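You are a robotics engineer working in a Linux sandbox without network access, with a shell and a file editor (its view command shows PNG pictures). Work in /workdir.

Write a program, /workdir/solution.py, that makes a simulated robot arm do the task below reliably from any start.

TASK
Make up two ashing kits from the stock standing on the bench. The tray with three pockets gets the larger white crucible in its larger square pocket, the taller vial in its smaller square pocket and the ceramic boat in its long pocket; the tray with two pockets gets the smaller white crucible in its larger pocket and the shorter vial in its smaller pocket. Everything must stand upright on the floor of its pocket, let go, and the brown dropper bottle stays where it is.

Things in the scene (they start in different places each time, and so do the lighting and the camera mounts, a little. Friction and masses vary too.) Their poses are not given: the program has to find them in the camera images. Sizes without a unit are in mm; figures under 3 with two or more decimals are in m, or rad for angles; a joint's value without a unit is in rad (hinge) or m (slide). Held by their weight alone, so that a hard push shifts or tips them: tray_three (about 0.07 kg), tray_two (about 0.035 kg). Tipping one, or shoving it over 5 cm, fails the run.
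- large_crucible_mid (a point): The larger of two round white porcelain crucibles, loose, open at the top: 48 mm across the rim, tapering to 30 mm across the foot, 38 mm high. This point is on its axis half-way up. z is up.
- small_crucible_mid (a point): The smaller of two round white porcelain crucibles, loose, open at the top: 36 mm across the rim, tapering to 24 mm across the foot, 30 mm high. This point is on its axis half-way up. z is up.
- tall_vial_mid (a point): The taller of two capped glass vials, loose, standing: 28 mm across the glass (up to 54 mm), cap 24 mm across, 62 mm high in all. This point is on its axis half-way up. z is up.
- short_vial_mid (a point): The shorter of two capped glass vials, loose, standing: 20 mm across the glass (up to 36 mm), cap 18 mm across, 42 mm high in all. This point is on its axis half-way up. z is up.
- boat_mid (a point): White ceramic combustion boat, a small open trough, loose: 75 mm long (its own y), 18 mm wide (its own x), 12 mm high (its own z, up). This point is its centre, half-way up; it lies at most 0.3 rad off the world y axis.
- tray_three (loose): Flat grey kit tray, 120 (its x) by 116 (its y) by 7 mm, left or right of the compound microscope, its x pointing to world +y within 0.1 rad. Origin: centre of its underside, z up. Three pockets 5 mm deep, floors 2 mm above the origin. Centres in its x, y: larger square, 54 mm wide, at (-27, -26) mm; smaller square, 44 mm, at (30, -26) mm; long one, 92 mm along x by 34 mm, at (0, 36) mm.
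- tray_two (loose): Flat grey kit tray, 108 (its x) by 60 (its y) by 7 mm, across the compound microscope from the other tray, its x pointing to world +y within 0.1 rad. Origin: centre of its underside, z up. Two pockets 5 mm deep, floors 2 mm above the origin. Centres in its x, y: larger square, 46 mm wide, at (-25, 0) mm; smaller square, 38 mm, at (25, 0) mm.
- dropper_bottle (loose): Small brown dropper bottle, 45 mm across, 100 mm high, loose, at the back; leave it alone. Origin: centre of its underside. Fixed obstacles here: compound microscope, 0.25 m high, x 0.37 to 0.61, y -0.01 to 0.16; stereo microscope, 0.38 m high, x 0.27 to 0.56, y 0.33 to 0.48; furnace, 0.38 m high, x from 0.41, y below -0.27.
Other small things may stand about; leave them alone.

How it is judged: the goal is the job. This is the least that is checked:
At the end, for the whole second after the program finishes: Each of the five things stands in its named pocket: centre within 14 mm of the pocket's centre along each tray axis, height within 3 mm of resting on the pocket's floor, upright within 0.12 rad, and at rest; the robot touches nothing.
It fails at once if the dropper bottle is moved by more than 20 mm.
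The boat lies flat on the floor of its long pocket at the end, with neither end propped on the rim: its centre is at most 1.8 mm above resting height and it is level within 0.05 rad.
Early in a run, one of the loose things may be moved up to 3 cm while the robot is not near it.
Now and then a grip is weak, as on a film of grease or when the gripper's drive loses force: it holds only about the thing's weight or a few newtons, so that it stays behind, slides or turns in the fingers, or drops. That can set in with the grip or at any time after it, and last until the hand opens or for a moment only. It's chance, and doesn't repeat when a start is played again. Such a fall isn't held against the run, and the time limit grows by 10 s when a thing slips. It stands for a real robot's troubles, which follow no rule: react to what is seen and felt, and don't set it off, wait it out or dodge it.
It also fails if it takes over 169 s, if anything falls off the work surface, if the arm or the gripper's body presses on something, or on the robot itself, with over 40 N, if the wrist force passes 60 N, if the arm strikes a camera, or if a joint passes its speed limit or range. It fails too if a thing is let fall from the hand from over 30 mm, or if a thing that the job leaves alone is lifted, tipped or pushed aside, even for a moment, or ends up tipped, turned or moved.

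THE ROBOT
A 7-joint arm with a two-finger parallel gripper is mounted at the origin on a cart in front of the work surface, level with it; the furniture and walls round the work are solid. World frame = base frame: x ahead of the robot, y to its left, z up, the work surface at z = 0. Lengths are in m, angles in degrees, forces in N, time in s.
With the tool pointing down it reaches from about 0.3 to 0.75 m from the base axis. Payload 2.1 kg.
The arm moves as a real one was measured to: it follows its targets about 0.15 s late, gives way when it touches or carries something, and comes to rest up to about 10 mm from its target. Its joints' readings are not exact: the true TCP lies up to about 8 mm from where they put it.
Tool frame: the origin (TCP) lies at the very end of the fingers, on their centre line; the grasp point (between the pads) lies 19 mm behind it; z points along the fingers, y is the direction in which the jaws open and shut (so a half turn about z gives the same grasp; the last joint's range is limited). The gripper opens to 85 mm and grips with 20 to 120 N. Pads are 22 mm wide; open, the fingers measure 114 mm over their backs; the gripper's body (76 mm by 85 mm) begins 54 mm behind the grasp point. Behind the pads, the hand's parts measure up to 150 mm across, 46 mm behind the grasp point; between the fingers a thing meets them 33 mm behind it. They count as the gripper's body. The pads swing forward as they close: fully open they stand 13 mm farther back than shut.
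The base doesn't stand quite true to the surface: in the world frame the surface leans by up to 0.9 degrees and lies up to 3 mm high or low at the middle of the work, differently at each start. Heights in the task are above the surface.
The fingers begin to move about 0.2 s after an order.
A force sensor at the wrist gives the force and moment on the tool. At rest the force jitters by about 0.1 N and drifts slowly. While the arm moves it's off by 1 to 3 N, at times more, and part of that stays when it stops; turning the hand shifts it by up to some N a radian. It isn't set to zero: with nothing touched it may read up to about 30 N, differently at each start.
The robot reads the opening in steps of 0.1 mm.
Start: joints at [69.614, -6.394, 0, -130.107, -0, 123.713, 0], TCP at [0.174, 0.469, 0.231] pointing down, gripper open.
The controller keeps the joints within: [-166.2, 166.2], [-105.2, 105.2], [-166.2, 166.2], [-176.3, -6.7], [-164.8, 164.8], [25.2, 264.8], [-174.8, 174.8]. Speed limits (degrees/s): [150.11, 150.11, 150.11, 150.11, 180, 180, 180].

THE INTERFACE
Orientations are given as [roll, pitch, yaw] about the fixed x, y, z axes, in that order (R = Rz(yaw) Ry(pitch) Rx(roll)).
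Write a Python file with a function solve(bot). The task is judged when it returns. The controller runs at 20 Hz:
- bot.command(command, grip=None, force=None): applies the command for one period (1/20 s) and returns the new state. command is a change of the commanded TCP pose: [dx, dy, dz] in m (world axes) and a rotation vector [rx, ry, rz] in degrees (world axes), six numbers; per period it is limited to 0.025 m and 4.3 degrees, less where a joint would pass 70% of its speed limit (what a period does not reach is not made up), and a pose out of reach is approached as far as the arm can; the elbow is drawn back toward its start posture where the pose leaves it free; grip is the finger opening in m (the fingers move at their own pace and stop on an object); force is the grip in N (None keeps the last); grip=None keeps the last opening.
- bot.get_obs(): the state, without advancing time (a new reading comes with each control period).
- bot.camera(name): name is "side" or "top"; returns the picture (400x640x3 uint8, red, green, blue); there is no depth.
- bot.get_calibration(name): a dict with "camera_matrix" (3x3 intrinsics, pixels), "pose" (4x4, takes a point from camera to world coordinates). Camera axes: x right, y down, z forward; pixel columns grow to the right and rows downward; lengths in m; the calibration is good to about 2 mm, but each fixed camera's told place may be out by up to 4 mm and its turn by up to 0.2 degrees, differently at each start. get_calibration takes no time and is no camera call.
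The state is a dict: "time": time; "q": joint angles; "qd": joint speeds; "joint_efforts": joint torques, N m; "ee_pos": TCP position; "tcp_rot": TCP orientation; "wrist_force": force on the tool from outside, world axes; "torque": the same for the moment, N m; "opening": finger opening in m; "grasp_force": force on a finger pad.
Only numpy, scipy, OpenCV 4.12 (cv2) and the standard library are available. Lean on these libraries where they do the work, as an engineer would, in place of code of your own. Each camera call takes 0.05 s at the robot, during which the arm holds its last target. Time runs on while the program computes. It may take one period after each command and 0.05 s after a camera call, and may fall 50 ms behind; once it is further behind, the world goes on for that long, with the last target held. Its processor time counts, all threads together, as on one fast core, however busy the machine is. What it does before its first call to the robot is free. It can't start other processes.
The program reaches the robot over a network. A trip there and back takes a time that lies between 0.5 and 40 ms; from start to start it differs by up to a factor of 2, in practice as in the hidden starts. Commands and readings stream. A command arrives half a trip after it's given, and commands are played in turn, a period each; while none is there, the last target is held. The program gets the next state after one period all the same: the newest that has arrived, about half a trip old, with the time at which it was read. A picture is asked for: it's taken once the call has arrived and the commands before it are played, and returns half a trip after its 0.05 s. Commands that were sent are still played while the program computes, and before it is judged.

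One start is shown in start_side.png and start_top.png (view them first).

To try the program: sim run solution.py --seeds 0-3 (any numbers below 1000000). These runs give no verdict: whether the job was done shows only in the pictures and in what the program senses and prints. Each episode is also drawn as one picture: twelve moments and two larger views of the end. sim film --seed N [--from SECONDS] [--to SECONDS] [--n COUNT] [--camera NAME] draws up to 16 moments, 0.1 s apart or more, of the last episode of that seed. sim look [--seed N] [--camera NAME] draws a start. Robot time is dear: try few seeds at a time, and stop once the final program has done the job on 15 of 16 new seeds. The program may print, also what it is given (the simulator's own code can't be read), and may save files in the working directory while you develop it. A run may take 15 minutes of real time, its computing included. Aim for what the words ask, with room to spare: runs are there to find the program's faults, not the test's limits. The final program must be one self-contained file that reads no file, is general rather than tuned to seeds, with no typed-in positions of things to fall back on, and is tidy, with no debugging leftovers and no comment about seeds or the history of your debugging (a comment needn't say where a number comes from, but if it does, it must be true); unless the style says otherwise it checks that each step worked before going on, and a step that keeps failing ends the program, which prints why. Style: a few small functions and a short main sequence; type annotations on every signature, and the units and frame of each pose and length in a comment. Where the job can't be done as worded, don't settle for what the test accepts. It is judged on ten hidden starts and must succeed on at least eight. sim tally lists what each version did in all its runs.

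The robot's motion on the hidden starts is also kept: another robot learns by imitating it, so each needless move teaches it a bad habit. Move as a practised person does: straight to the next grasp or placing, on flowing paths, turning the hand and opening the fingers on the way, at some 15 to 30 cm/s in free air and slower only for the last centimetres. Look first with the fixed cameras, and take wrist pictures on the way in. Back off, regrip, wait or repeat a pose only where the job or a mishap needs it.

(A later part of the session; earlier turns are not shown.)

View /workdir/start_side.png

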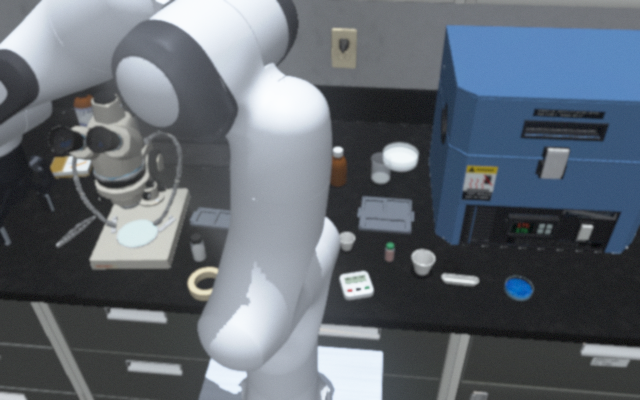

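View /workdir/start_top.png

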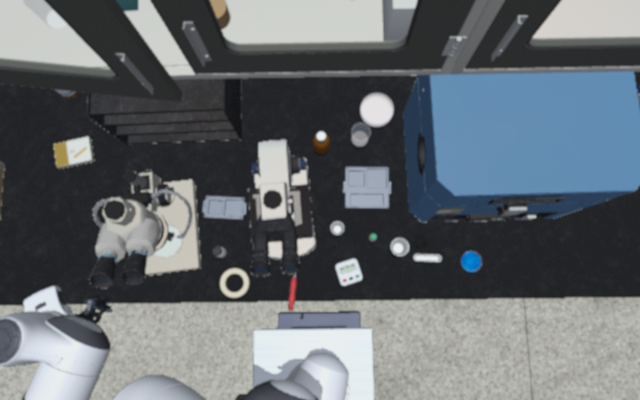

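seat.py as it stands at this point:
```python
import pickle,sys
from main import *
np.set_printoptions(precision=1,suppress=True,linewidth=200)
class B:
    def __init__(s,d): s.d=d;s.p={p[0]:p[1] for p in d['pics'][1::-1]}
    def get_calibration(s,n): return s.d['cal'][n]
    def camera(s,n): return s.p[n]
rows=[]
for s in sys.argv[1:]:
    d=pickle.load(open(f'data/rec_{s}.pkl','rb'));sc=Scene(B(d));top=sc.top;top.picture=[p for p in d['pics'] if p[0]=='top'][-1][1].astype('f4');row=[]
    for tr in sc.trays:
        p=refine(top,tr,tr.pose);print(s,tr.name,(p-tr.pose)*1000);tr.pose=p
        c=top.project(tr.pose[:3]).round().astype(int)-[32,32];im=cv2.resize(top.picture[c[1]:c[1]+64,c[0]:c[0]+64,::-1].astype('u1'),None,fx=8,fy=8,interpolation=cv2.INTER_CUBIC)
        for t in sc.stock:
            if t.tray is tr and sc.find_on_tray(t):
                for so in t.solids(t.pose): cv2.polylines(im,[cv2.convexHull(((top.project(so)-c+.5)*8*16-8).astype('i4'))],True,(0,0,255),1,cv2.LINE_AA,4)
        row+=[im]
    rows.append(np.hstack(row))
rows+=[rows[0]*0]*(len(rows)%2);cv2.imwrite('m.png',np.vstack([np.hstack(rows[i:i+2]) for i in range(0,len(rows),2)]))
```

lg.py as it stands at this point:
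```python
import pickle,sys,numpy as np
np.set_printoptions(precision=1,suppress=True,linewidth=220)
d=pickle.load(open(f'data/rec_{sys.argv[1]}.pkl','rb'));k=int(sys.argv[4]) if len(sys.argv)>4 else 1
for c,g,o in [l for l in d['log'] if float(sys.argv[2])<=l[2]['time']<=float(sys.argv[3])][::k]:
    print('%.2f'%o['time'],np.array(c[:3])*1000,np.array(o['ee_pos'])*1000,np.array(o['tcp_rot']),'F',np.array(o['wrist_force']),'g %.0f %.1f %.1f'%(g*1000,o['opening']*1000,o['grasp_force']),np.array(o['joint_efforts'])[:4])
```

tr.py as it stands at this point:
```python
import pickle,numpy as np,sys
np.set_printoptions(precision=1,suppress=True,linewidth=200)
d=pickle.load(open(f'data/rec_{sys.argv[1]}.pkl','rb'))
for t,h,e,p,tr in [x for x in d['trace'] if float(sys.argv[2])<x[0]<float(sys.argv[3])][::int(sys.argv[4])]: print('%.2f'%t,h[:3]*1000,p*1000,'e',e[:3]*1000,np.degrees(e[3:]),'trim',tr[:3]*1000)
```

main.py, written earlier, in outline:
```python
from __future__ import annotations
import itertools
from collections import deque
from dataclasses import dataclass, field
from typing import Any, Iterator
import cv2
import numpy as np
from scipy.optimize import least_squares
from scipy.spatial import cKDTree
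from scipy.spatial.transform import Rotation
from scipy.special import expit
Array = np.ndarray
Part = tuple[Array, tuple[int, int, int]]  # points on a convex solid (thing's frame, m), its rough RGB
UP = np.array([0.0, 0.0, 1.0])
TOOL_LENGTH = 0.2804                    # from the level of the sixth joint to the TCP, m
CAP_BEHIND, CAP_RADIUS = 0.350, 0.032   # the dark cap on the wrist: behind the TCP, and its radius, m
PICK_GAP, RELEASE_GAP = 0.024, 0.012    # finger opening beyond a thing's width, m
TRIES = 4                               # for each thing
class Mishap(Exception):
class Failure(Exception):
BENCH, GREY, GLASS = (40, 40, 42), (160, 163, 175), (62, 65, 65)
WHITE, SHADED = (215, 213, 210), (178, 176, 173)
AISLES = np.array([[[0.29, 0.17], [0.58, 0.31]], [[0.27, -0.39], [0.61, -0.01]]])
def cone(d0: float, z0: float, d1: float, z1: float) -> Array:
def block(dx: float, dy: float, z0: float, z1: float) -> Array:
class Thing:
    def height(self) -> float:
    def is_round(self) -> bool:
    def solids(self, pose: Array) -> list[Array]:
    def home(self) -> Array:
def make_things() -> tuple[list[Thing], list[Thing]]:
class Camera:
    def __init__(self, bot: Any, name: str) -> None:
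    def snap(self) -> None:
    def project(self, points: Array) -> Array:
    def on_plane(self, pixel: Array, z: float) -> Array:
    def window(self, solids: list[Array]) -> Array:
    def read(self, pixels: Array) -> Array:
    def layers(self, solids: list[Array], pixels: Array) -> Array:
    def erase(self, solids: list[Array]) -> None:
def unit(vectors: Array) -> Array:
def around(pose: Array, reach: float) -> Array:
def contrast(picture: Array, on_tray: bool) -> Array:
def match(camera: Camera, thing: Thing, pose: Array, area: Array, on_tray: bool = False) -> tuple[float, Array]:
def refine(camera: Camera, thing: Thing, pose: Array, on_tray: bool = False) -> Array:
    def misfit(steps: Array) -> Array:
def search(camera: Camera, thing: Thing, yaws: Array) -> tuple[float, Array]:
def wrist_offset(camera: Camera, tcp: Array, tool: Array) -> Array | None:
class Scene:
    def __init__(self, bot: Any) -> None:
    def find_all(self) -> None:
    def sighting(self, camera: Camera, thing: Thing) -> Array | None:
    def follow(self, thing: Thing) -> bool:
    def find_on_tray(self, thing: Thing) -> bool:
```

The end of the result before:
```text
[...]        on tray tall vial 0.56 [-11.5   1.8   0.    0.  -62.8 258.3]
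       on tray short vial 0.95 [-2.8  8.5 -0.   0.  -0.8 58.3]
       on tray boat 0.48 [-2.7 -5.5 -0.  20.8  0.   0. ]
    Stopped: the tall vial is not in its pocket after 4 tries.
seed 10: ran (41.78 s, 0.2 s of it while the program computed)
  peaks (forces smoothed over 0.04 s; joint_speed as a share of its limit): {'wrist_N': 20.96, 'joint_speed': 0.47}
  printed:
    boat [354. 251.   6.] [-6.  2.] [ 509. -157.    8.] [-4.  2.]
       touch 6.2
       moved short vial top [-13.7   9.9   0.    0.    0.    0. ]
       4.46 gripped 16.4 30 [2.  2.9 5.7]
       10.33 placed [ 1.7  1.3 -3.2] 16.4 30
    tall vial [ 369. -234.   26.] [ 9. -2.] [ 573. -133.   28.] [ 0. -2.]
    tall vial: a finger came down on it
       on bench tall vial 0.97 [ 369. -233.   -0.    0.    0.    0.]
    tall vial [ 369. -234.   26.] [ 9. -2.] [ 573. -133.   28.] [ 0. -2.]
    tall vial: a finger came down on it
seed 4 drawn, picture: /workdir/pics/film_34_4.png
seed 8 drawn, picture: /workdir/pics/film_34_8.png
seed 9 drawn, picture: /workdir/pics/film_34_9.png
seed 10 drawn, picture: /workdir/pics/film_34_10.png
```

```bash
cd /workdir && sed -n '/^seed 10/,$p' out.txt; sed -i 's/score > 0\.4/score > 0.3/' main.py; python seat.py 8 9 4 5
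```

View /workdir/m.png

View /workdir/pics/film_34_9.png

```text
seed 10: ran (41.78 s, 0.2 s of it while the program computed)
  peaks (forces smoothed over 0.04 s; joint_speed as a share of its limit): {'wrist_N': 20.96, 'joint_speed': 0.47}
  printed:
    boat [354. 251.   6.] [-6.  2.] [ 509. -157.    8.] [-4.  2.]
       2.63 bias [ 1.5 -2. ]
       touch 6.2
       moved short vial top [-13.7   9.9   0.    0.    0.    0. ]
       4.46 gripped 16.4 30 [2.  2.9 5.7]
       8.78 bias [-2.  -1.2]
       10.33 placed [ 1.7  1.3 -3.2] 16.4 30
    tall vial [ 369. -234.   26.] [ 9. -2.] [ 573. -133.   28.] [ 0. -2.]
       12.43 bias [-1.6  1.4]
    tall vial: a finger came down on it
       on bench tall vial 0.97 [ 369. -233.   -0.    0.    0.    0.]
    tall vial [ 369. -234.   26.] [ 9. -2.] [ 573. -133.   28.] [ 0. -2.]
       20.12 bias [-1.7  0.6]
    tall vial: a finger came down on it
       on bench tall vial 0.97 [ 369. -233.   -0.    0.    0.    0.]
    tall vial [ 369. -234.   26.] [ 9. -2.] [ 573. -133.   28.] [ 0. -2.]
       27.79 bias [-1.6  1.2]
    tall vial: a finger came down on it
       on bench tall vial 0.97 [ 369. -233.   -0.    0.    0.    0.]
    tall vial [ 369. -233.   26.] [ 9. -2.] [ 573. -133.   28.] [ 0. -2.]
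       35.48 bias [-1.5  1.2]
    tall vial: a finger came down on it
       on bench tall vial 0.96 [ 369. -233.   -0.    0.    0.    0.]
    Stopped: the tall vial is not in its pocket after 4 tries.
    REC data/run_1799220486232569949.pkl
seed 4 drawn, picture: /workdir/pics/film_34_4.png
seed 8 drawn, picture: /workdir/pics/film_34_8.png
seed 9 drawn, picture: /workdir/pics/film_34_9.png
seed 10 drawn, picture: /workdir/pics/film_34_10.png
4 run
8 three-pocket tray [19.4  4.4  0.   0.   0.   0. ]
   on tray large crucible 0.42 [-4.8  1.5  0.   0.   0.   0. ]
   on tray tall vial 0.85 [ -0.5  -3.3   0.    0.   -1.3 -36.1]
   on tray boat 0.35 [-3.2  3.3 -0.  12.3  0.   0. ]
8 two-pocket tray [1.6 0.6 0.  5.9 0.  0. ]
   on tray small crucible 0.72 [-7.4 -7.2  0.   0.   0.   0. ]
   on tray short vial 0.07 [ -89.  -350.1   -2.    21.4    0.     0. ]
9 three-pocket tray [ -9.9  -1.5   0.  145.4   0.    0. ]
   on tray large crucible 0.53 [-7.2 -5.4  0.   0.   0.   0. ]
   on tray tall vial 0.57 [-11.4   1.6   0.    0.  -62.8 258.1]
   on tray boat 0.5 [-2.4 -5.9 -0.  26.7  0.   0. ]
9 two-pocket tray [-0.   0.5  0.  -0.4  0.   0. ]
   on tray small crucible 0.52 [-2.3 -0.2  0.   0.   0.   0. ]
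   on tray short vial 0.95 [-3.5  8.6 -0.   0.   2.7 77.1]
4 three-pocket tray [-6.9 15.5  0.  -1.8  0.   0. ]
   on tray large crucible 0.58 [-0.6 -0.4  0.   0.   0.   0. ]
   on tray tall vial 0.89 [ -1.9   1.2   0.    0.  -20.8  35.8]
   on tray boat 0.85 [-2.   2.  -0.  14.9  0.   0. ]
4 two-pocket tray [ 0.1 -0.   0.   0.2  0.   0. ]
   on tray small crucible 0.84 [-2.8 -2.1  0.   0.   0.   0. ]
   on tray short vial 0.95 [ -0.9  -0.9  -0.    0.   31.2 -16.8]
5 three-pocket tray [ 0.1 -0.   0.   0.9  0.   0. ]
   on tray large crucible 0.47 [-2.2  3.   0.   0.   0.   0. ]
   on tray tall vial 0.82 [-2.4 -2.1  0.   0.  14.2  2.8]
   on tray boat 0.53 [ -2.8  -0.9  -0.  -15.4   0.    0. ]
5 two-pocket tray [-0.  -0.   0.   0.5  0.   0. ]
   on tray small crucible 0.49 [-3.3  0.1  0.   0.   0.   0. ]
   on tray short vial 0.95 [   2.2   -2.9   -0.     0.   -31.  -108.8]
```

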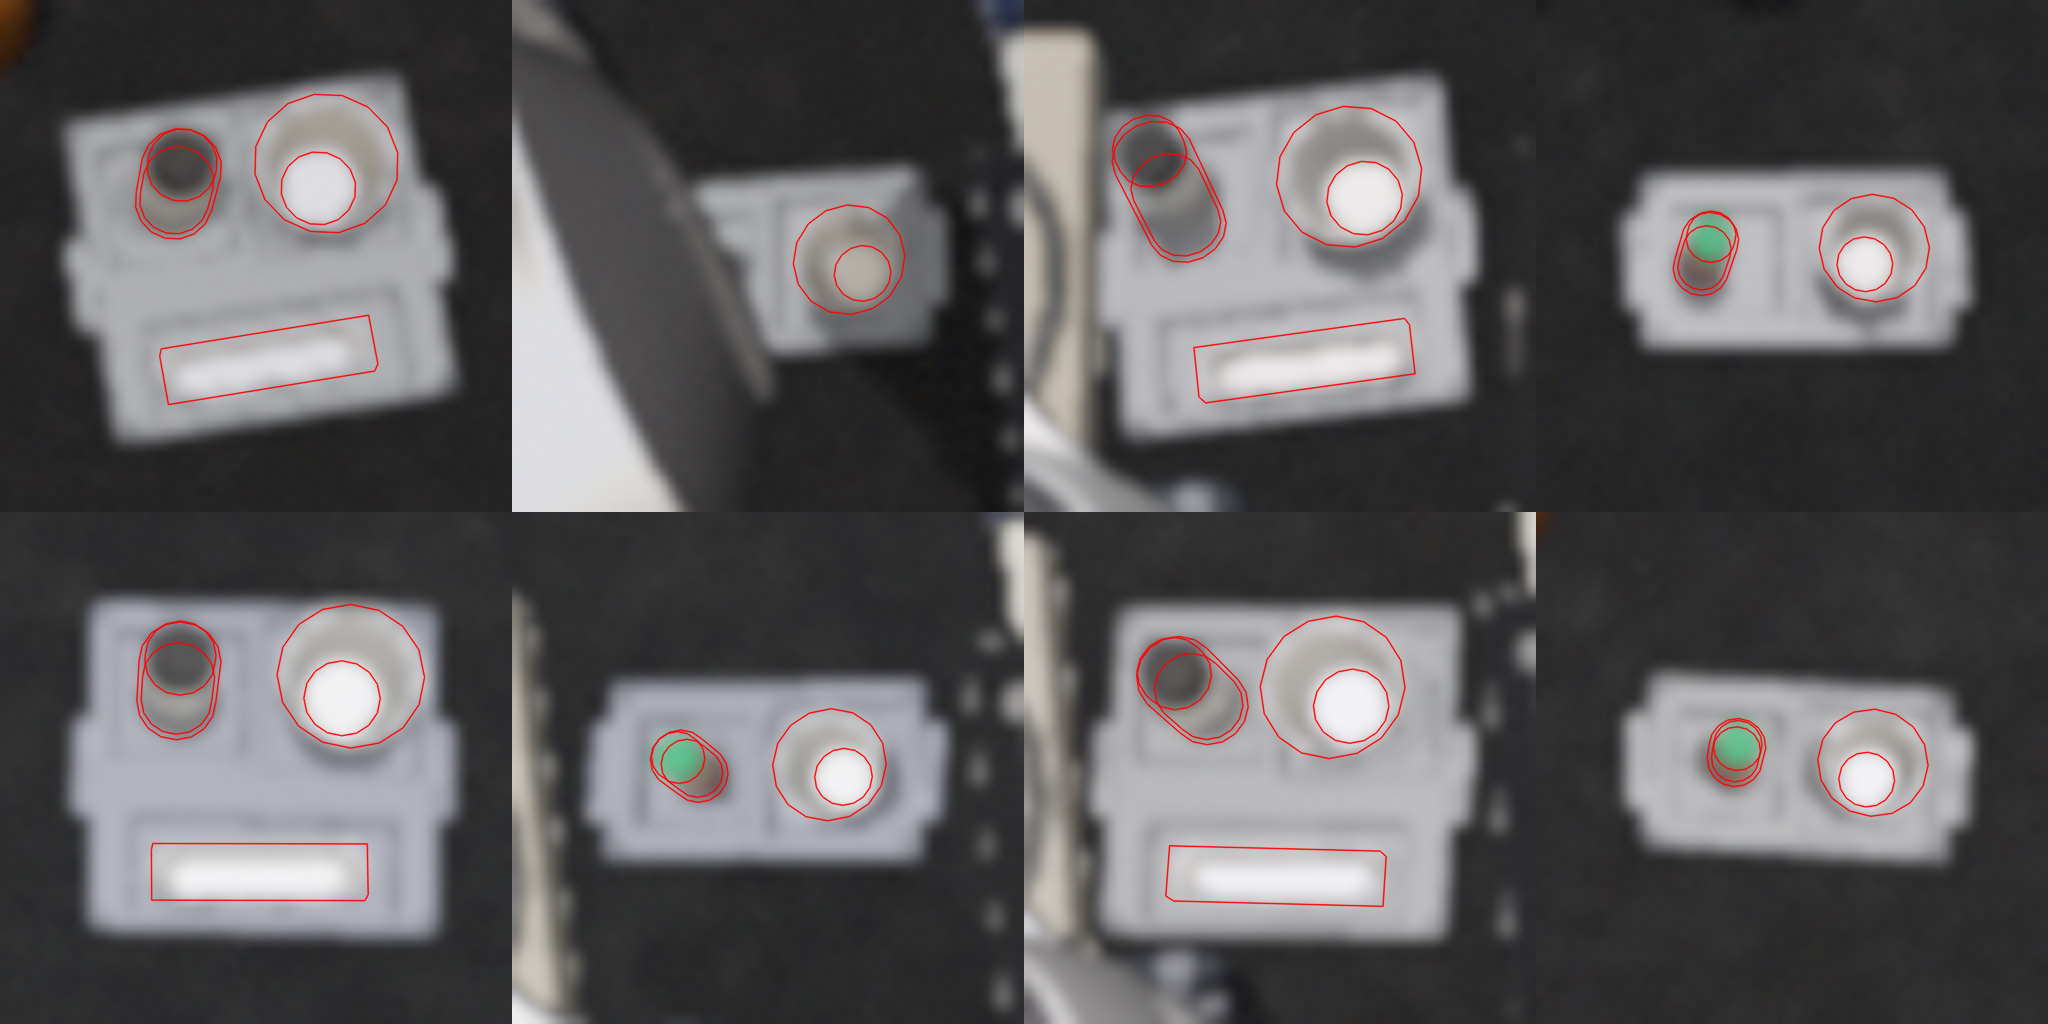

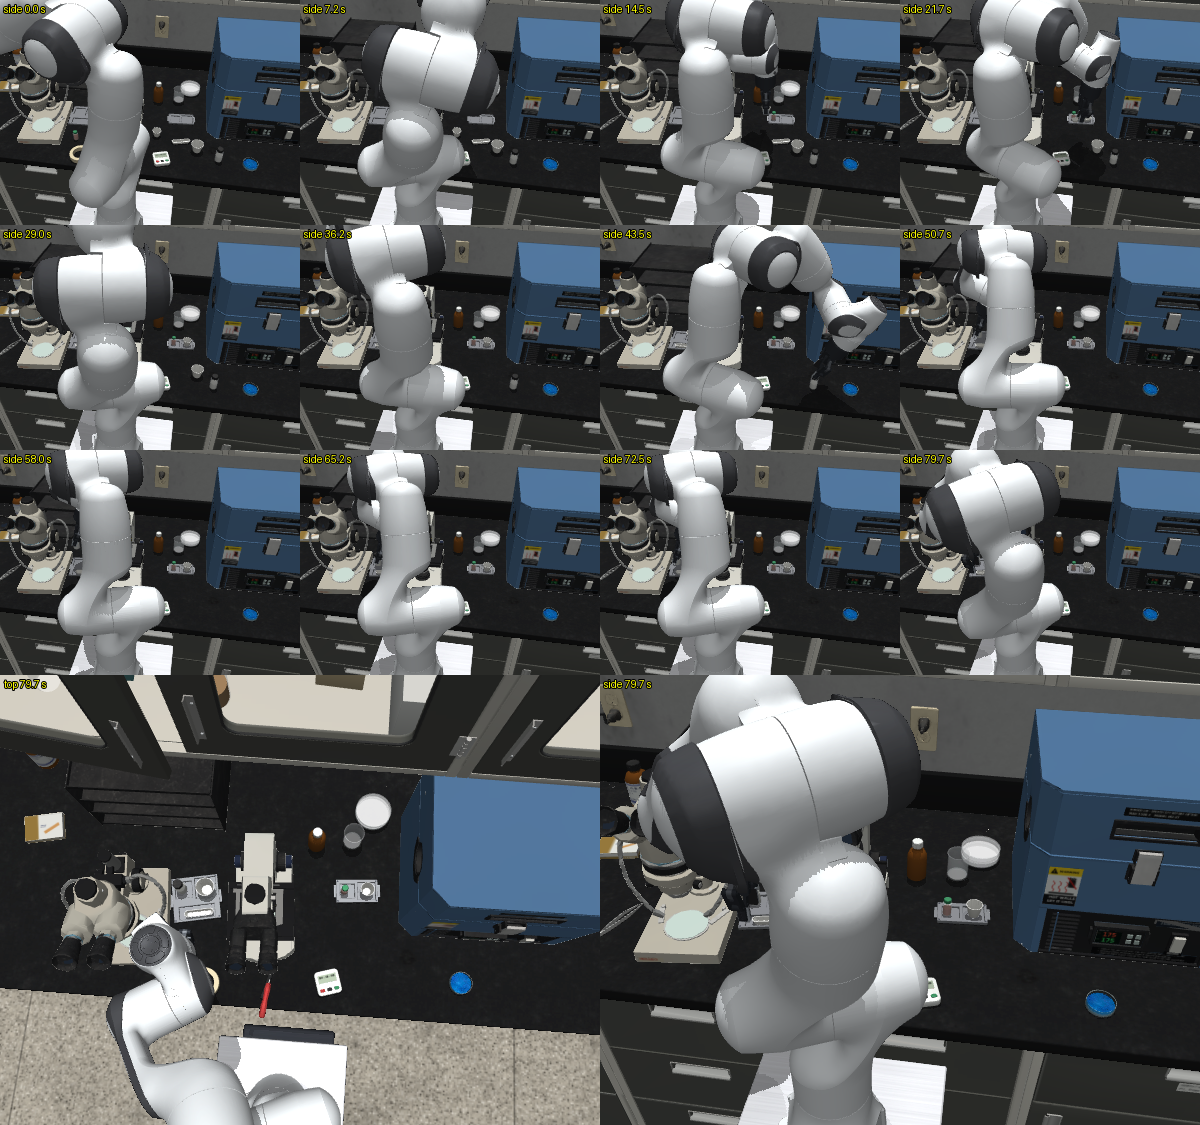

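```bash
cd /workdir && python lg.py 10 12.0 13.6; python lg.py 10 19.9 21; python tr.py 10 12 13.5 2
```

```bash
cd /workdir && cat > t10.py <<'E'
import pickle,sys,main
from main import *
import io,contextlib
np.set_printoptions(precision=2,suppress=True,linewidth=200)
class B:
    def __init__(s,d): s.d=d;s.p={p[0]:p[1] for p in d['pics'][1::-1]}
    def get_calibration(s,n): return s.d['cal'][n]
    def camera(s,n): return s.p[n]
# cases: (scene, picture, thing, tray pose, present)
cases=[]
for s in range(1,11):
    d=pickle.load(open(f'data/rec_{s}.pkl','rb'));sc=Scene(B(d));tops=[p for p in d['pics'] if p[0]=='top']
    for t in sc.stock: cases.append((s,sc,tops[0][1],t,t.tray.pose.copy(),False))
    if s==10: continue
    end=[p for p in tops if p[3]['opening']>0.01 and abs(p[3]['ee_pos'][0]-0.32)<0.015 and abs(p[3]['ee_pos'][2]-0.16)<0.02]
    if not end: print(s,'no end');continue
    sc.top.picture=end[0][1].astype('f4')
    for tr in sc.trays: 
        sh=sc.sighting(sc.top,tr);tr.end=tr.pose+sh
    for t in sc.stock: cases.append((s,sc,end[0][1],t,t.tray.end,True))
for k,bl in ((0.9,0),(0.9,1),(0.7,0),(0.7,1),(0.5,0),(0,0)):
    def contrast(p,on,k=k,bl=bl):
        if bl: p=cv2.GaussianBlur(p,(0,0),bl)
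        return p-k*p.mean(-1,keepdims=True)
    main.contrast=contrast;res={}
    for s,sc,im,t,tp,pr in cases:
        sc.top.picture=im.astype('f4');t.tray.pose=tp
        sco,pose=match(sc.top,t,t.home(),around(t.home(),0.02),True)
        res.setdefault((t.name,pr),[]).append((sco,np.linalg.norm((pose-t.home())[:2])*1000))
    print(k,bl)
    for t in sc.stock: a=np.array(res[t.name,True]);print('  ',t.name,a[:,0],'absent',np.array(res[t.name,False])[:,0].max().round(2),a[:,1].round())
E
python t10.py
```

```text
12.02 [-10.2  -3.6  -2.9] [ 416.2 -169.4  123.8] [178.2   0.7  93.1] F [ 2.2 12.5  5.3] g 52 23.3 29.0 [ -1.2 -26.2  -0.6  20.5]
12.07 [-7.7 -5.4 -3.5] [ 402.6 -171.2  122.7] [178.4   1.   94.2] F [ 1.8 14.   5.3] g 52 23.3 29.0 [ -1.3 -24.3  -0.7  20.6]
12.12 [  2.3 -10.9 -12.9] [ 389.7 -173.1  121.6] [178.7   1.   95.3] F [ 1.6 13.4  6.7] g 52 23.3 29.0 [ -1.5 -22.3  -0.8  21. ]
12.17 [-1.7 -9.3 -3. ] [ 378.4 -175.6  120.4] [179.    1.   96.3] F [ 0.9 12.8  7.3] g 52 23.3 29.0 [ -1.2 -18.4  -0.6  22.2]
12.22 [ 0.8 -9.7 -2.3] [ 370.2 -179.7  118.8] [179.3   1.   97.2] F [ 0.7 12.9  7.2] g 52 23.3 29.0 [ -1.4 -16.7  -0.7  22.7]
12.27 [ 1.7 -9.8 -1.7] [ 365.5 -185.5  116.6] [179.6   0.8  97.8] F [ 1.7 12.8  6.8] g 52 23.3 29.0 [ -2.  -17.5  -1.2  22.7]
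12.32 [ 1.9 -8.1 -1.8] [ 362.8 -193.4  114.6] [179.8   0.7  98.3] F [ 1.7 12.5  5.8] g 52 23.3 29.0 [ -1.9 -18.5  -0.9  22.7]
12.37 [ 1.5 -5.8 -2.6] [ 361.8 -203.1  112.7] [-180.     0.7   98.5] F [ 2.  13.4  6.5] g 52 23.3 29.0 [ -1.1 -19.6  -0.1  21.8]
12.48 [ 0.2 -2.7 -3.7] [ 364.7 -226.4  107.7] [-179.9    1.2   98.6] F [ 2.  10.3  6.5] g 52 23.3 29.0 [  1.4 -22.5   2.1  19.1]
12.53 [-0.2 -0.1 -4.8] [ 366.2 -232.2  104.7] [-179.7    1.3   98.5] F [2.1 9.9 6.3] g 52 23.3 29.0 [  1.1 -23.6   1.8  18.8]
12.58 [ 0.2  0.5 -5.2] [ 367.7 -235.3  101.2] [-179.7    1.4   98.6] F [ 2.5 11.   6.8] g 52 23.3 29.0 [  0.2 -23.7   1.4  18.3]
12.63 [-0.1  0.6 -5.1] [ 368.7 -236.3   97.1] [-179.7    1.5   98.7] F [ 2.4 13.3  6.9] g 52 23.3 29.2 [ -0.3 -23.7   1.1  18.5]
12.68 [-0.3  0.4 -4.7] [ 369.1 -236.    92.5] [-179.6    1.5   98.8] F [ 2.8 11.9  6.2] g 52 23.3 29.1 [ -0.5 -23.8   1.   18.3]
12.73 [-0.4  0.  -4.1] [ 369.5 -235.4   87.8] [-179.6    1.6   98.9] F [ 2.7 12.3  6.8] g 52 23.3 29.1 [ -0.8 -23.9   0.8  18.1]
12.78 [-0.4 -0.2 -3.6] [ 369.7 -234.7   83. ] [-179.6    1.7   98.9] F [ 3.  12.5  6.9] g 52 23.3 29.1 [ -1.2 -24.3   0.6  18. ]
12.83 [-0.3 -0.2 -3.1] [ 369.7 -234.    78.2] [-179.6    1.7   99. ] F [ 2.5 12.5  6.2] g 52 23.3 29.1 [ -1.6 -24.8   0.4  18.1]
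12.88 [-0.1 -0.2 -2.8] [ 369.5 -233.5   73.7] [-179.6    1.8   99. ] F [ 1.2 14.4 17.1] g 52 23.4 29.1 [ -1.7 -25.3   0.2  18.2]
12.93 [ 0.1 -0.  -2.7] [ 372.2 -234.6   73.3] [180.    2.1  99. ] F [ 0.5 13.  17.6] g 52 23.4 34.1 [ -1.8 -20.9   0.2  14.5]
12.98 [-4.5  2.7 17.2] [ 372.2 -235.    73.3] [179.9   2.1  99. ] F [-0.1 14.5 20.2] g 52 23.4 33.2 [ -1.3 -20.5   0.6  14.9]
13.16 [ 0. -0.  0.] [ 372.4 -235.    73.8] [179.7   2.1  98.9] F [ 1.  13.   9.1] g 52 23.4 31.0 [ -1.1 -26.4   0.7  17.7]
13.21 [0. 0. 0.] [ 372.3 -235.    73.8] [179.7   2.1  98.9] F [ 1.1 13.   9.2] g 52 23.4 31.0 [ -1.1 -26.4   0.8  17.7]
13.26 [0. 0. 0.] [ 372.4 -235.    73.8] [179.7   2.1  98.9] F [ 1.1 13.1  9.2] g 52 23.4 31.0 [ -1.2 -26.4   0.8  17.7]
13.31 [0. 0. 0.] [ 372.3 -235.    73.8] [179.7   2.1  98.9] F [ 1.2 12.9  9.4] g 52 23.4 31.0 [ -1.1 -26.4   0.8  17.7]
13.36 [0. 0. 0.] [ 372.3 -235.    73.8] [179.7   2.1  98.9] F [ 1.1 12.9  9.3] g 52 23.4 31.0 [ -1.1 -26.4   0.8  17.7]
13.41 [0. 0. 0.] [ 372.3 -235.    73.8] [179.7   2.1  98.9] F [ 1.2 12.9  9.5] g 52 23.4 31.0 [ -1.1 -26.4   0.8  17.7]
13.46 [0. 0. 0.] [ 372.3 -235.    73.8] [179.7   2.1  98.9] F [ 1.1 12.9  9.5] g 52 23.4 31.1 [ -1.1 -26.5   0.8  17.7]
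13.51 [0. 0. 0.] [ 372.3 -235.    73.7] [179.7   2.1  98.9] F [ 1.1 12.9  9.6] g 52 23.4 31.1 [ -1.1 -26.5   0.8  17.7]
13.56 [0. 0. 0.] [ 372.4 -234.9   73.7] [179.7   2.1  98.9] F [ 1.1 13.   9.6] g 52 23.4 31.1 [ -1.1 -26.5   0.8  17.7]
19.91 [  0.4  -5.8 -10.9] [ 365.8 -207.   164.3] [179.3   1.7  99.1] F [ 3.3 11.5  6.2] g 52 23.4 30.4 [ -1.2 -17.8   0.8  22.4]
19.96 [ 0.1 -4.5 -9.6] [ 366.4 -213.6  151.1] [179.4   1.7  99.1] F [ 2.3 10.8  6.7] g 52 23.4 30.4 [ -1.3 -19.3   0.8  22.4]
20.01 [ 0.1 -2.8 -8.3] [ 366.9 -219.8  138.6] [179.4   1.5  99. ] F [1.6 9.7 5.8] g 52 23.4 30.4 [ -1.  -20.9   1.   22.1]
20.06 [-0.  -1.6 -7.1] [ 367.4 -225.7  126.9] [179.4   1.5  98.9] F [ 1.9 11.8  5.4] g 52 23.4 30.4 [ -0.5 -22.4   1.2  21.7]
20.17 [-0.8 -1.3 -6.5] [ 368.6 -235.2  105.6] [179.5   1.7  98.8] F [ 2.  11.8  3.8] g 52 23.4 30.4 [ -0.  -26.1   1.4  21.7]
20.22 [-0.5 -0.4 -5.5] [ 368.8 -237.2   98.5] [179.7   1.7  98.9] F [ 0.9 15.   5.5] g 52 23.4 30.7 [ -0.9 -26.8   0.8  21.8]
20.27 [-0.4  0.2 -5. ] [ 369.  -237.4   93.3] [179.8   1.7  99. ] F [ 1.9 15.8  5.6] g 52 23.4 30.3 [ -1.7 -25.6   0.1  20.8]
20.32 [-0.3  0.4 -4.6] [ 369.5 -237.3   89.4] [179.8   1.7  99.1] F [ 2.1 15.4  6.3] g 52 23.4 30.4 [ -2.2 -24.5  -0.1  19.7]
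20.37 [-0.3  0.5 -4.1] [ 370.3 -237.    86.3] [179.8   1.8  99.2] F [ 2.6 14.6  6.4] g 52 23.4 30.4 [ -2.5 -23.7  -0.2  18.8]
20.42 [-0.3  0.6 -3.7] [ 370.8 -236.7   83.2] [179.7   1.8  99.2] F [ 2.  14.4  6.9] g 52 23.4 30.5 [ -2.4 -23.4  -0.2  18.4]
20.47 [-0.2  0.6 -3.3] [ 371.  -236.5   80. ] [179.7   1.9  99.2] F [ 2.1 13.2  7.1] g 52 23.4 30.5 [ -2.2 -23.4  -0.1  18.2]
20.52 [-0.1  0.6 -3. ] [ 370.7 -236.3   76.5] [179.7   2.   99.1] F [ 2.7 13.7  7. ] g 52 23.4 30.6 [ -1.9 -23.7   0.   18.2]
20.57 [ 0.   0.5 -2.8] [ 370.6 -236.3   73.1] [179.6   2.   99.1] F [-2.4 15.6 28. ] g 52 23.4 32.1 [ -1.8 -23.3   0.   17.3]
20.62 [ 0.1  0.5 -2.7] [ 371.9 -236.4   73.1] [179.4   2.2  99.2] F [-5.5 17.  26.5] g 52 23.4 34.4 [ -1.8 -20.6   0.1  15.8]
20.67 [-5.4  1.8 17.4] [ 371.8 -236.2   73.1] [179.4   2.1  99.2] F [-4.1 16.  26.7] g 52 23.4 33.8 [ -1.4 -19.7   0.5  15.2]
20.84 [ 0. -0.  0.] [ 371.7 -236.2   73.6] [179.4   2.1  99.1] F [ 0.5 14.2 10.3] g 52 23.4 30.8 [ -1.6 -25.6   0.1  18. ]
20.89 [0. 0. 0.] [ 371.7 -236.1   73.6] [179.4   2.1  99.1] F [ 0.4 14.1 10.6] g 52 23.4 30.8 [ -1.7 -25.6   0.2  18. ]
20.94 [0. 0. 0.] [ 371.7 -236.1   73.6] [179.4   2.1  99.1] F [ 0.5 14.1 10.6] g 52 23.4 30.8 [ -1.7 -25.6   0.3  18. ]
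20.99 [0. 0. 0.] [ 371.7 -236.1   73.6] [179.4   2.1  99.1] F [ 0.5 14.1 10.8] g 52 23.4 30.9 [ -1.7 -25.6   0.3  18. ]
12.02 [ 367.6 -192.8  114.9] [ 402.6 -171.2  122.7] e [-8.1 -2.5 -8.3] [-0.1  1.8  1.6] trim [ 0.1 -2.   1.6]
12.12 [ 366.1 -210.6  113.6] [ 378.4 -175.6  120.4] e [-1.5 -7.2 -6.2] [-0.3  1.3  1.2] trim [ 0.1 -2.   1.6]
12.22 [ 368.9 -225.   109.2] [ 365.5 -185.5  116.6] e [  5.2 -12.8  -4. ] [-0.8  0.6  0.6] trim [ 0.2 -2.2  1.5]
12.32 [ 370.5 -231.3  101. ] [ 361.8 -203.1  112.7] e [  6.8 -13.   -1.9] [-1.2  0.   0.2] trim [ 0.4 -2.7  1.4]
12.48 [ 370.7 -232.5   90.8] [ 366.2 -232.2  104.7] e [ 3.8  2.1 -2.2] [-0.8 -0.2  0.5] trim [ 0.8 -2.6  1.2]
12.58 [ 370.6 -233.2   81.2] [ 368.7 -236.3   97.1] e [ 1.7  5.8 -1.6] [-0.6 -0.4  0.5] trim [ 1.1 -1.7  0.9]
12.68 [ 370.5 -234.1   73.4] [ 369.5 -235.4   87.8] e [ 0.9  3.9 -0.6] [-0.4 -0.4  0.3] trim [ 1.3 -1.   0.8]
12.78 [ 370.4 -234.7   67.1] [ 369.7 -234.    78.2] e [0.6 1.2 0.7] [-0.3 -0.4  0.1] trim [ 1.4 -0.7  0.8]
12.88 [ 370.3 -234.9   61.4] [ 372.2 -234.6   73.3] e [ 0.9 -0.8  2.3] [-0.2 -0.4  0. ] trim [ 1.5 -0.7  1.2]
12.98 [ 370.3 -234.9   73.3] [ 372.4 -235.    73.8] e [-1.9  0.   0. ] [0.1 0.2 0. ] trim [ 1.5 -0.7  1.2]
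13.21 [ 370.3 -234.9   73.3] [ 372.4 -235.    73.8] e [-2.   0.1 -0.4] [0.1 0.3 0.1] trim [ 1.5 -0.7  1.2]
13.31 [ 370.3 -234.9   73.3] [ 372.3 -235.    73.8] e [-2.   0.1 -0.4] [0.1 0.3 0.1] trim [ 1.5 -0.7  1.2]
13.41 [ 370.3 -234.9   73.3] [ 372.3 -235.    73.8] e [-2.   0.1 -0.4] [0.1 0.3 0.1] trim [ 1.5 -0.7  1.2]
```

```text
Traceback (most recent call last):
  File "/workdir/t10.py", line 19, in <module>
    sh=sc.sighting(sc.top,tr);tr.end=tr.pose+sh
                                     ~~~~~~~^~~
TypeError: unsupported operand type(s) for +: 'float' and 'NoneType'
```

```bash
cd /workdir && python lg.py 10 9.7 11.9
```

View /workdir/pics/film_34_10.png

```text
9.73 [ 0.1  0.  -1. ] [ 510.  -153.1   21. ] [-180.    -1.9   85.7] F [ 2.4 12.4  7.2] g 0 16.4 29.2 [ -1.3 -35.9  -1.8  18.9]
9.78 [ 0.1  0.  -1.1] [ 510.2 -152.9   20.1] [180.   -2.   85.7] F [ 2.2 12.2  7.2] g 0 16.4 29.2 [ -1.2 -35.8  -1.7  18.8]
9.83 [ 0.1 -0.  -1.2] [ 510.4 -152.7   19.3] [179.9  -2.1  85.7] F [ 2.1 12.5  7.4] g 0 16.4 29.2 [ -1.3 -35.7  -1.6  18.7]
9.88 [ 0.1 -0.  -1.2] [ 510.6 -152.5   18.5] [179.9  -2.1  85.6] F [ 2.  12.4  7.1] g 0 16.4 29.2 [ -1.3 -35.6  -1.6  18.6]
9.93 [ 0.  -0.1 -1.3] [ 510.8 -152.4   17.6] [179.8  -2.2  85.6] F [ 2.  12.4  7.3] g 0 16.4 29.2 [ -1.3 -35.6  -1.6  18.6]
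9.98 [ 0.  -0.1 -1.3] [ 510.9 -152.2   16.6] [179.8  -2.2  85.6] F [ 2.2 12.5  7.1] g 0 16.4 29.2 [ -1.3 -35.7  -1.5  18.5]
10.03 [ 0.  -0.1 -1.4] [ 511.  -152.1   15.5] [179.8  -2.3  85.6] F [ 2.1 12.4  7. ] g 0 16.4 29.2 [ -1.3 -35.7  -1.4  18.5]
10.08 [-0.  -0.1 -1.4] [ 511.1 -151.9   14.3] [179.8  -2.3  85.6] F [ 2.  12.   7.2] g 0 16.4 29.2 [ -1.2 -35.8  -1.4  18.5]
10.13 [-0.  -0.1 -1.4] [ 511.1 -151.9   12.9] [179.8  -2.4  85.5] F [ 2.3 12.6  7.4] g 0 16.4 29.2 [ -1.3 -35.9  -1.3  18.5]
10.18 [-0.  -0.1 -1.4] [ 511.4 -151.8   11.9] [179.8  -2.4  85.5] F [ 3.1 12.2  7. ] g 0 16.4 30.3 [ -1.3 -35.3  -1.2  17.9]
10.23 [-0.1 -0.1 -1.4] [ 511.8 -151.8   11.1] [179.7  -2.5  85.5] F [ 2.2 12.2  7.6] g 0 16.4 29.6 [ -1.2 -35.4  -1.2  18. ]
10.28 [-0.1 -0.1 -1.4] [ 512.1 -151.7   10.5] [179.7  -2.5  85.5] F [ 1.1 12.5 12.6] g 0 16.4 29.8 [ -1.3 -34.2  -1.   17.2]
10.33 [-0.1 -0.2 -1.5] [ 512.7 -151.8   10.5] [179.6  -2.5  85.5] F [ 0.5 12.5 15.4] g 0 16.4 30.3 [ -1.2 -33.9  -0.9  17. ]
10.38 [-4.7  2.  13.3] [ 512.9 -151.8   10.5] [179.6  -2.6  85.4] F [ 1.  12.6 14.6] g 22 16.4 30.2 [ -1.1 -33.2  -0.7  16.7]
10.57 [ 0. -0.  0.] [ 513.6 -152.6   11. ] [179.6  -2.3  86.2] F [ 1.8 12.4  7.1] g 22 18.8 0.4 [ -0.6 -38.4  -1.3  18.2]
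10.62 [0. 0. 0.] [ 513.6 -152.8   11. ] [179.6  -2.2  86.3] F [ 2.3 12.5  6.6] g 22 21.3 6.0 [ -0.7 -38.4  -1.2  18.2]
10.67 [-0.9  0.2  1. ] [ 513.5 -152.8   10.9] [179.6  -2.2  86.4] F [ 2.3 12.3  6.4] g 22 21.4 6.5 [ -0.9 -38.4  -1.1  18.1]
10.72 [-3.   1.   5.2] [ 513.5 -152.9   11. ] [179.6  -2.1  86.5] F [ 2.1 12.4  6.4] g 22 21.4 6.5 [ -1.  -38.6  -1.   18.2]
10.77 [-1.1  0.3  0.8] [ 513.4 -152.9   10.9] [179.6  -2.1  86.5] F [ 2.3 12.3  6.9] g 22 21.4 6.6 [ -1.2 -39.9  -1.1  18.5]
10.82 [-1.2  0.5  1. ] [ 513.5 -153.    11.1] [179.7  -2.   86.5] F [ 2.3 12.3  6.5] g 22 21.4 6.6 [ -0.9 -40.8  -1.1  18.7]
10.87 [-0.9  0.1  1.6] [ 513.2 -153.2   11.6] [179.8  -1.8  86.4] F [ 1.8 12.4  6.1] g 22 21.4 6.5 [ -0.5 -40.8  -1.   18.5]
10.92 [-0.8  0.2  2.5] [ 512.9 -153.3   12.5] [179.9  -1.7  86.3] F [ 2.2 12.7  6.1] g 22 21.4 6.5 [ -0.7 -40.7  -1.1  18.3]
10.97 [-0.8  0.2  3.5] [ 512.7 -153.1   13.7] [-180.    -1.5   86.2] F [ 2.6 12.9  5.8] g 22 21.4 6.5 [ -0.9 -40.9  -1.2  18.2]
11.02 [-0.8  0.2  4.4] [ 512.5 -152.9   15.3] [-179.8   -1.4   86.1] F [ 2.5 12.8  5.3] g 22 21.4 6.5 [ -1.1 -41.1  -1.3  18.3]
11.07 [-0.8  0.2  5.4] [ 512.3 -152.7   17.5] [-179.7   -1.4   86.1] F [ 1.9 12.4  5.3] g 22 21.4 6.5 [ -1.3 -41.4  -1.4  18.4]
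11.12 [-0.9  0.2  6.5] [ 512.2 -152.4   20.4] [-179.6   -1.4   86. ] F [ 2.4 12.4  6. ] g 22 21.4 6.5 [ -1.5 -41.7  -1.5  18.5]
11.17 [-1.   0.2  7.7] [ 512.3 -152.2   24.3] [-179.6   -1.4   86. ] F [ 2.5 12.4  5.8] g 22 21.4 6.5 [ -1.6 -41.8  -1.6  18.7]
11.22 [-1.   0.2  9. ] [ 512.4 -152.    29.2] [-179.5   -1.4   85.9] F [ 2.1 12.6  5.1] g 22 21.4 6.5 [ -1.6 -42.   -1.5  19. ]
11.27 [-0.6  0.1 10.3] [ 512.3 -151.9   35.3] [-179.5   -1.5   85.9] F [ 2.5 12.4  5.4] g 52 21.4 6.5 [ -1.4 -42.1  -1.5  19.3]
11.32 [-0.   0.1 11.5] [ 512.3 -151.9   42.7] [-179.4   -1.5   85.8] F [ 2.5 12.1  5.6] g 52 21.4 6.5 [ -1.3 -42.   -1.4  19.7]
11.37 [ 0.2 -0.  12.1] [ 512.3 -151.9   51.6] [-179.4   -1.6   85.8] F [ 2.  11.9  5.8] g 52 21.4 6.5 [ -1.2 -41.8  -1.2  20.1]
11.42 [-0.5 -0.5 11.6] [ 512.6 -151.9   62. ] [-179.5   -1.6   85.8] F [ 1.7 12.7  5.6] g 52 21.4 6.5 [ -1.2 -41.2  -1.1  20.3]
11.47 [-2.1 -0.9 10.2] [ 513.1 -151.9   73.8] [-179.7   -1.6   85.9] F [ 3.1 13.   5.2] g 52 23.3 29.0 [ -1.4 -40.2  -1.   20.1]
11.52 [-2.2 -2.7  4.9] [ 513.7 -152.    86.5] [180.   -1.6  86.2] F [ 2.7 12.6  5.7] g 52 23.3 29.0 [ -1.9 -38.5  -1.1  19.3]
11.57 [-7.4 -1.9  5.6] [ 513.8 -152.6   99.4] [179.4  -1.6  86.5] F [ 4.  13.   7.3] g 52 23.3 29.0 [ -2.4 -35.9  -1.3  17.1]
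11.62 [-10.   -1.7   3.3] [ 512.8 -154.   110.8] [178.5  -1.3  86.7] F [ 4.9 11.9  8. ] g 52 23.3 29.0 [ -2.7 -33.6  -1.5  16. ]
11.67 [-12.1  -1.9   1.4] [ 507.6 -155.3  119.5] [177.9  -1.1  87. ] F [ 3.3 12.9  7.6] g 52 23.3 29.0 [ -2.7 -32.3  -1.7  16.6]
11.72 [-13.2  -2.1   0.3] [ 498.5 -156.7  125.1] [177.7  -1.   87.5] F [ 3.  12.9  8.1] g 52 23.3 29.0 [ -2.4 -31.1  -1.6  17.2]
11.77 [-13.5  -2.2  -0. ] [ 486.9 -158.6  128. ] [177.6  -0.8  88.2] F [ 3.5 12.9  7.5] g 52 23.3 29.0 [ -2.  -30.1  -1.4  17.8]
11.82 [-13.4  -2.2   0. ] [ 473.7 -160.7  128.9] [177.7  -0.5  89. ] F [ 3.3 13.1  6.7] g 52 23.3 29.0 [ -1.7 -29.6  -1.3  18.6]
11.87 [-13.3  -2.1  -0.2] [ 459.4 -162.9  128.2] [177.8  -0.2  90. ] F [ 2.6 11.9  7.3] g 52 23.3 29.0 [ -1.4 -29.2  -1.2  19.5]
```

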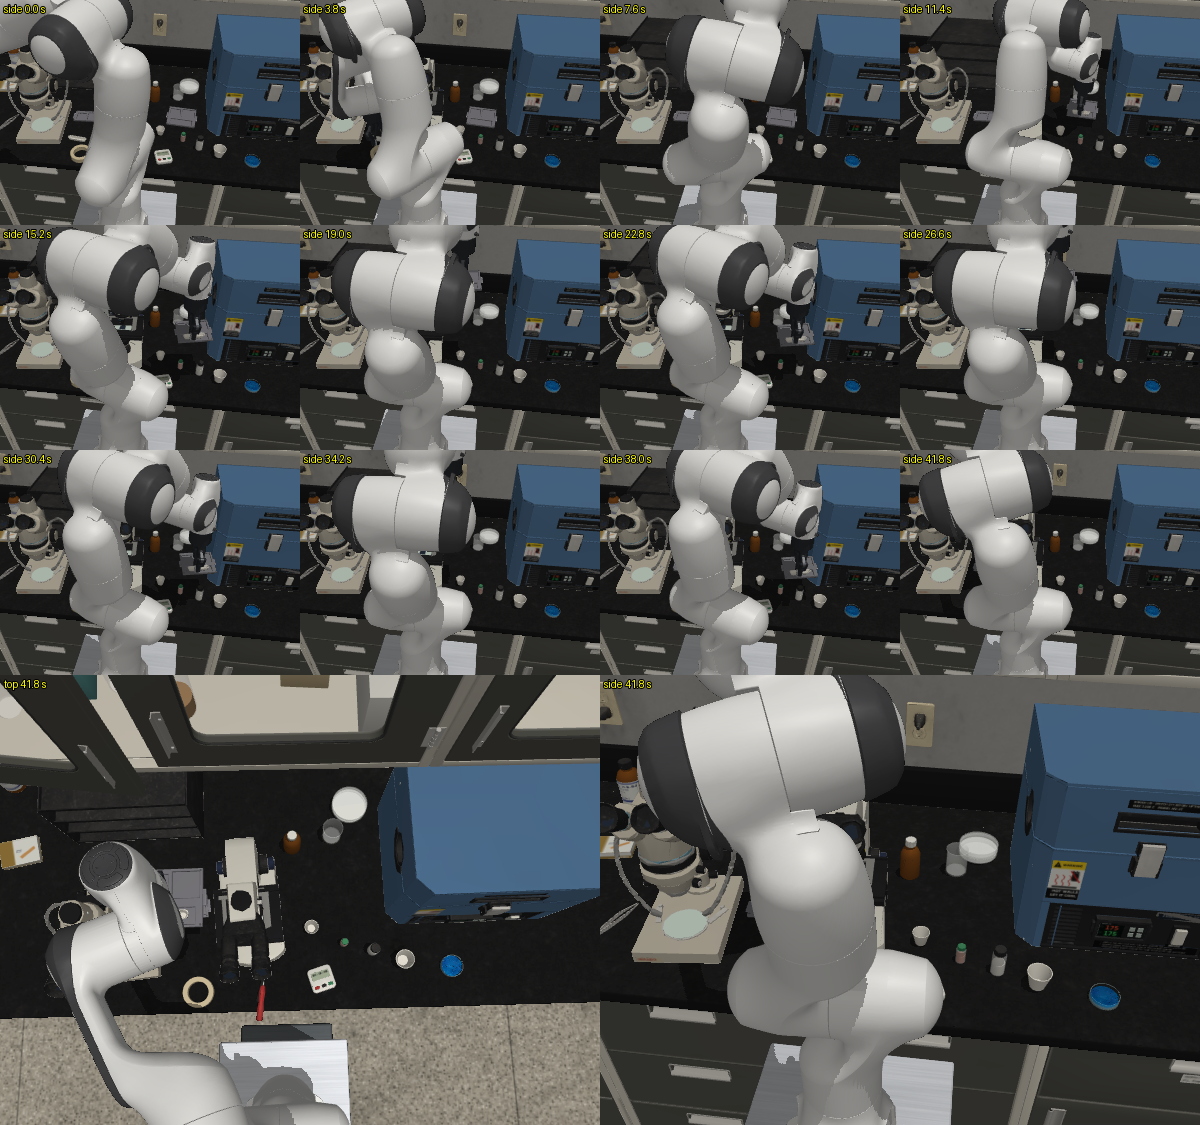

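```bash
cd /workdir && sed -i 's/sh=sc.sighting(sc.top,tr);tr.end=tr.pose+sh/tr.end=refine(sc.top,tr,match(sc.top,tr,tr.pose,around(tr.pose,0.04))[1])/' t10.py && python t10.py
```

```text
0.9 0
   large crucible [0.85 0.55 0.72 0.58 0.47 0.65 0.51 0.4  0.56] absent 0.24 [ 8.  8. 11.  6.  6.  7.  4.  7. 12.]
   small crucible [0.8  0.62 0.81 0.84 0.49 0.9  0.79 0.55 0.53] absent 0.18 [9. 7. 6. 4. 6. 4. 3. 7. 4.]
   tall vial [0.65 0.71 0.65 0.89 0.82 0.84 0.78 0.84 0.73] absent 0.37 [0. 4. 7. 4. 4. 6. 6. 4. 7.]
   short vial [0.89 0.92 0.96 0.95 0.95 0.96 0.98 0.92 0.95] absent 0.12 [10.  3.  3.  3.  3.  0.  0.  3.  9.]
   boat [0.9  0.81 0.86 0.88 0.53 0.9  0.81 0.36 0.69] absent 0.3 [0. 3. 4. 4. 0. 3. 0. 3. 4.]
0.9 1
   large crucible [0.86 0.57 0.72 0.6  0.47 0.67 0.53 0.41 0.58] absent 0.32 [ 8.  8. 11.  6.  6.  7.  4.  7. 12.]
   small crucible [0.81 0.65 0.79 0.84 0.48 0.9  0.79 0.57 0.54] absent 0.16 [9. 4. 6. 4. 6. 4. 3. 7. 7.]
   tall vial [0.65 0.72 0.65 0.88 0.8  0.83 0.78 0.85 0.74] absent 0.43 [ 0.  6.  7.  4.  4.  6.  8.  6. 11.]
   short vial [0.89 0.94 0.98 0.97 0.96 0.97 0.98 0.94 0.96] absent 0.15 [10.  3.  3.  4.  3.  0.  0.  4.  9.]
   boat [0.91 0.82 0.86 0.89 0.54 0.92 0.82 0.36 0.71] absent 0.32 [0. 0. 4. 4. 0. 3. 0. 6. 6.]
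0.7 0
   large crucible [0.78 0.57 0.61 0.57 0.57 0.58 0.58 0.48 0.54] absent 0.34 [ 8.  6. 11.  3.  6.  3.  0.  7.  9.]
   small crucible [0.75 0.56 0.7  0.78 0.6  0.8  0.79 0.61 0.5 ] absent 0.34 [9. 7. 6. 4. 6. 4. 3. 7. 3.]
   tall vial [0.57 0.78 0.66 0.86 0.87 0.79 0.8  0.85 0.78] absent 0.47 [ 3.  8.  7.  4.  7.  6.  8.  6. 11.]
   short vial [0.67 0.8  0.95 0.92 0.9  0.91 0.95 0.89 0.87] absent 0.19 [8. 3. 3. 4. 3. 0. 0. 6. 9.]
   boat [0.88 0.86 0.85 0.89 0.77 0.83 0.86 0.51 0.73] absent 0.57 [0. 3. 3. 3. 3. 0. 0. 4. 3.]
0.7 1
   large crucible [0.8  0.6  0.62 0.58 0.59 0.6  0.59 0.5  0.55] absent 0.35 [ 8.  6. 11.  3.  9.  3.  0.  7.  9.]
   small crucible [0.76 0.59 0.68 0.78 0.61 0.8  0.79 0.63 0.52] absent 0.35 [9. 7. 6. 4. 6. 4. 3. 7. 3.]
   tall vial [0.56 0.81 0.66 0.84 0.87 0.79 0.8  0.87 0.8 ] absent 0.49 [ 4.  8.  8.  4.  8.  8.  8.  6. 11.]
   short vial [0.65 0.82 0.97 0.95 0.93 0.93 0.96 0.92 0.88] absent 0.19 [8. 3. 3. 4. 4. 0. 0. 6. 9.]
   boat [0.89 0.88 0.85 0.9  0.77 0.86 0.88 0.54 0.76] absent 0.58 [0. 3. 3. 3. 3. 0. 0. 4. 4.]
0.5 0
   large crucible [0.8  0.63 0.62 0.61 0.63 0.61 0.64 0.54 0.57] absent 0.41 [8. 4. 8. 3. 6. 0. 0. 3. 9.]
   small crucible [0.77 0.59 0.69 0.8  0.67 0.78 0.83 0.67 0.54] absent 0.42 [9. 7. 6. 4. 6. 4. 3. 7. 3.]
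   tall vial [0.56 0.79 0.66 0.85 0.88 0.79 0.81 0.85 0.78] absent 0.53 [ 3.  8.  7.  4.  7.  6.  8.  6. 11.]
   short vial [0.64 0.71 0.94 0.89 0.89 0.87 0.91 0.89 0.84] absent 0.25 [9. 3. 3. 4. 3. 3. 0. 6. 9.]
   boat [0.89 0.89 0.86 0.9  0.83 0.82 0.88 0.55 0.76] absent 0.63 [0. 3. 3. 3. 3. 0. 0. 3. 3.]
0 0
   large crucible [0.81 0.67 0.64 0.64 0.67 0.63 0.69 0.58 0.6 ] absent 0.46 [8. 4. 8. 3. 6. 0. 0. 3. 9.]
   small crucible [0.79 0.61 0.7  0.82 0.73 0.78 0.87 0.71 0.57] absent 0.47 [9. 7. 6. 4. 6. 4. 3. 7. 3.]
   tall vial [0.56 0.79 0.67 0.85 0.89 0.79 0.81 0.86 0.79] absent 0.55 [ 3.  8.  7.  4.  7.  6.  8.  6. 11.]
   short vial [0.72 0.64 0.93 0.86 0.89 0.86 0.87 0.9  0.84] absent 0.32 [ 8.  7.  3.  6.  3.  3.  0.  6. 10.]
   boat [0.89 0.9  0.86 0.91 0.86 0.81 0.9  0.57 0.77] absent 0.66 [0. 3. 3. 3. 3. 0. 0. 3. 3.]
```

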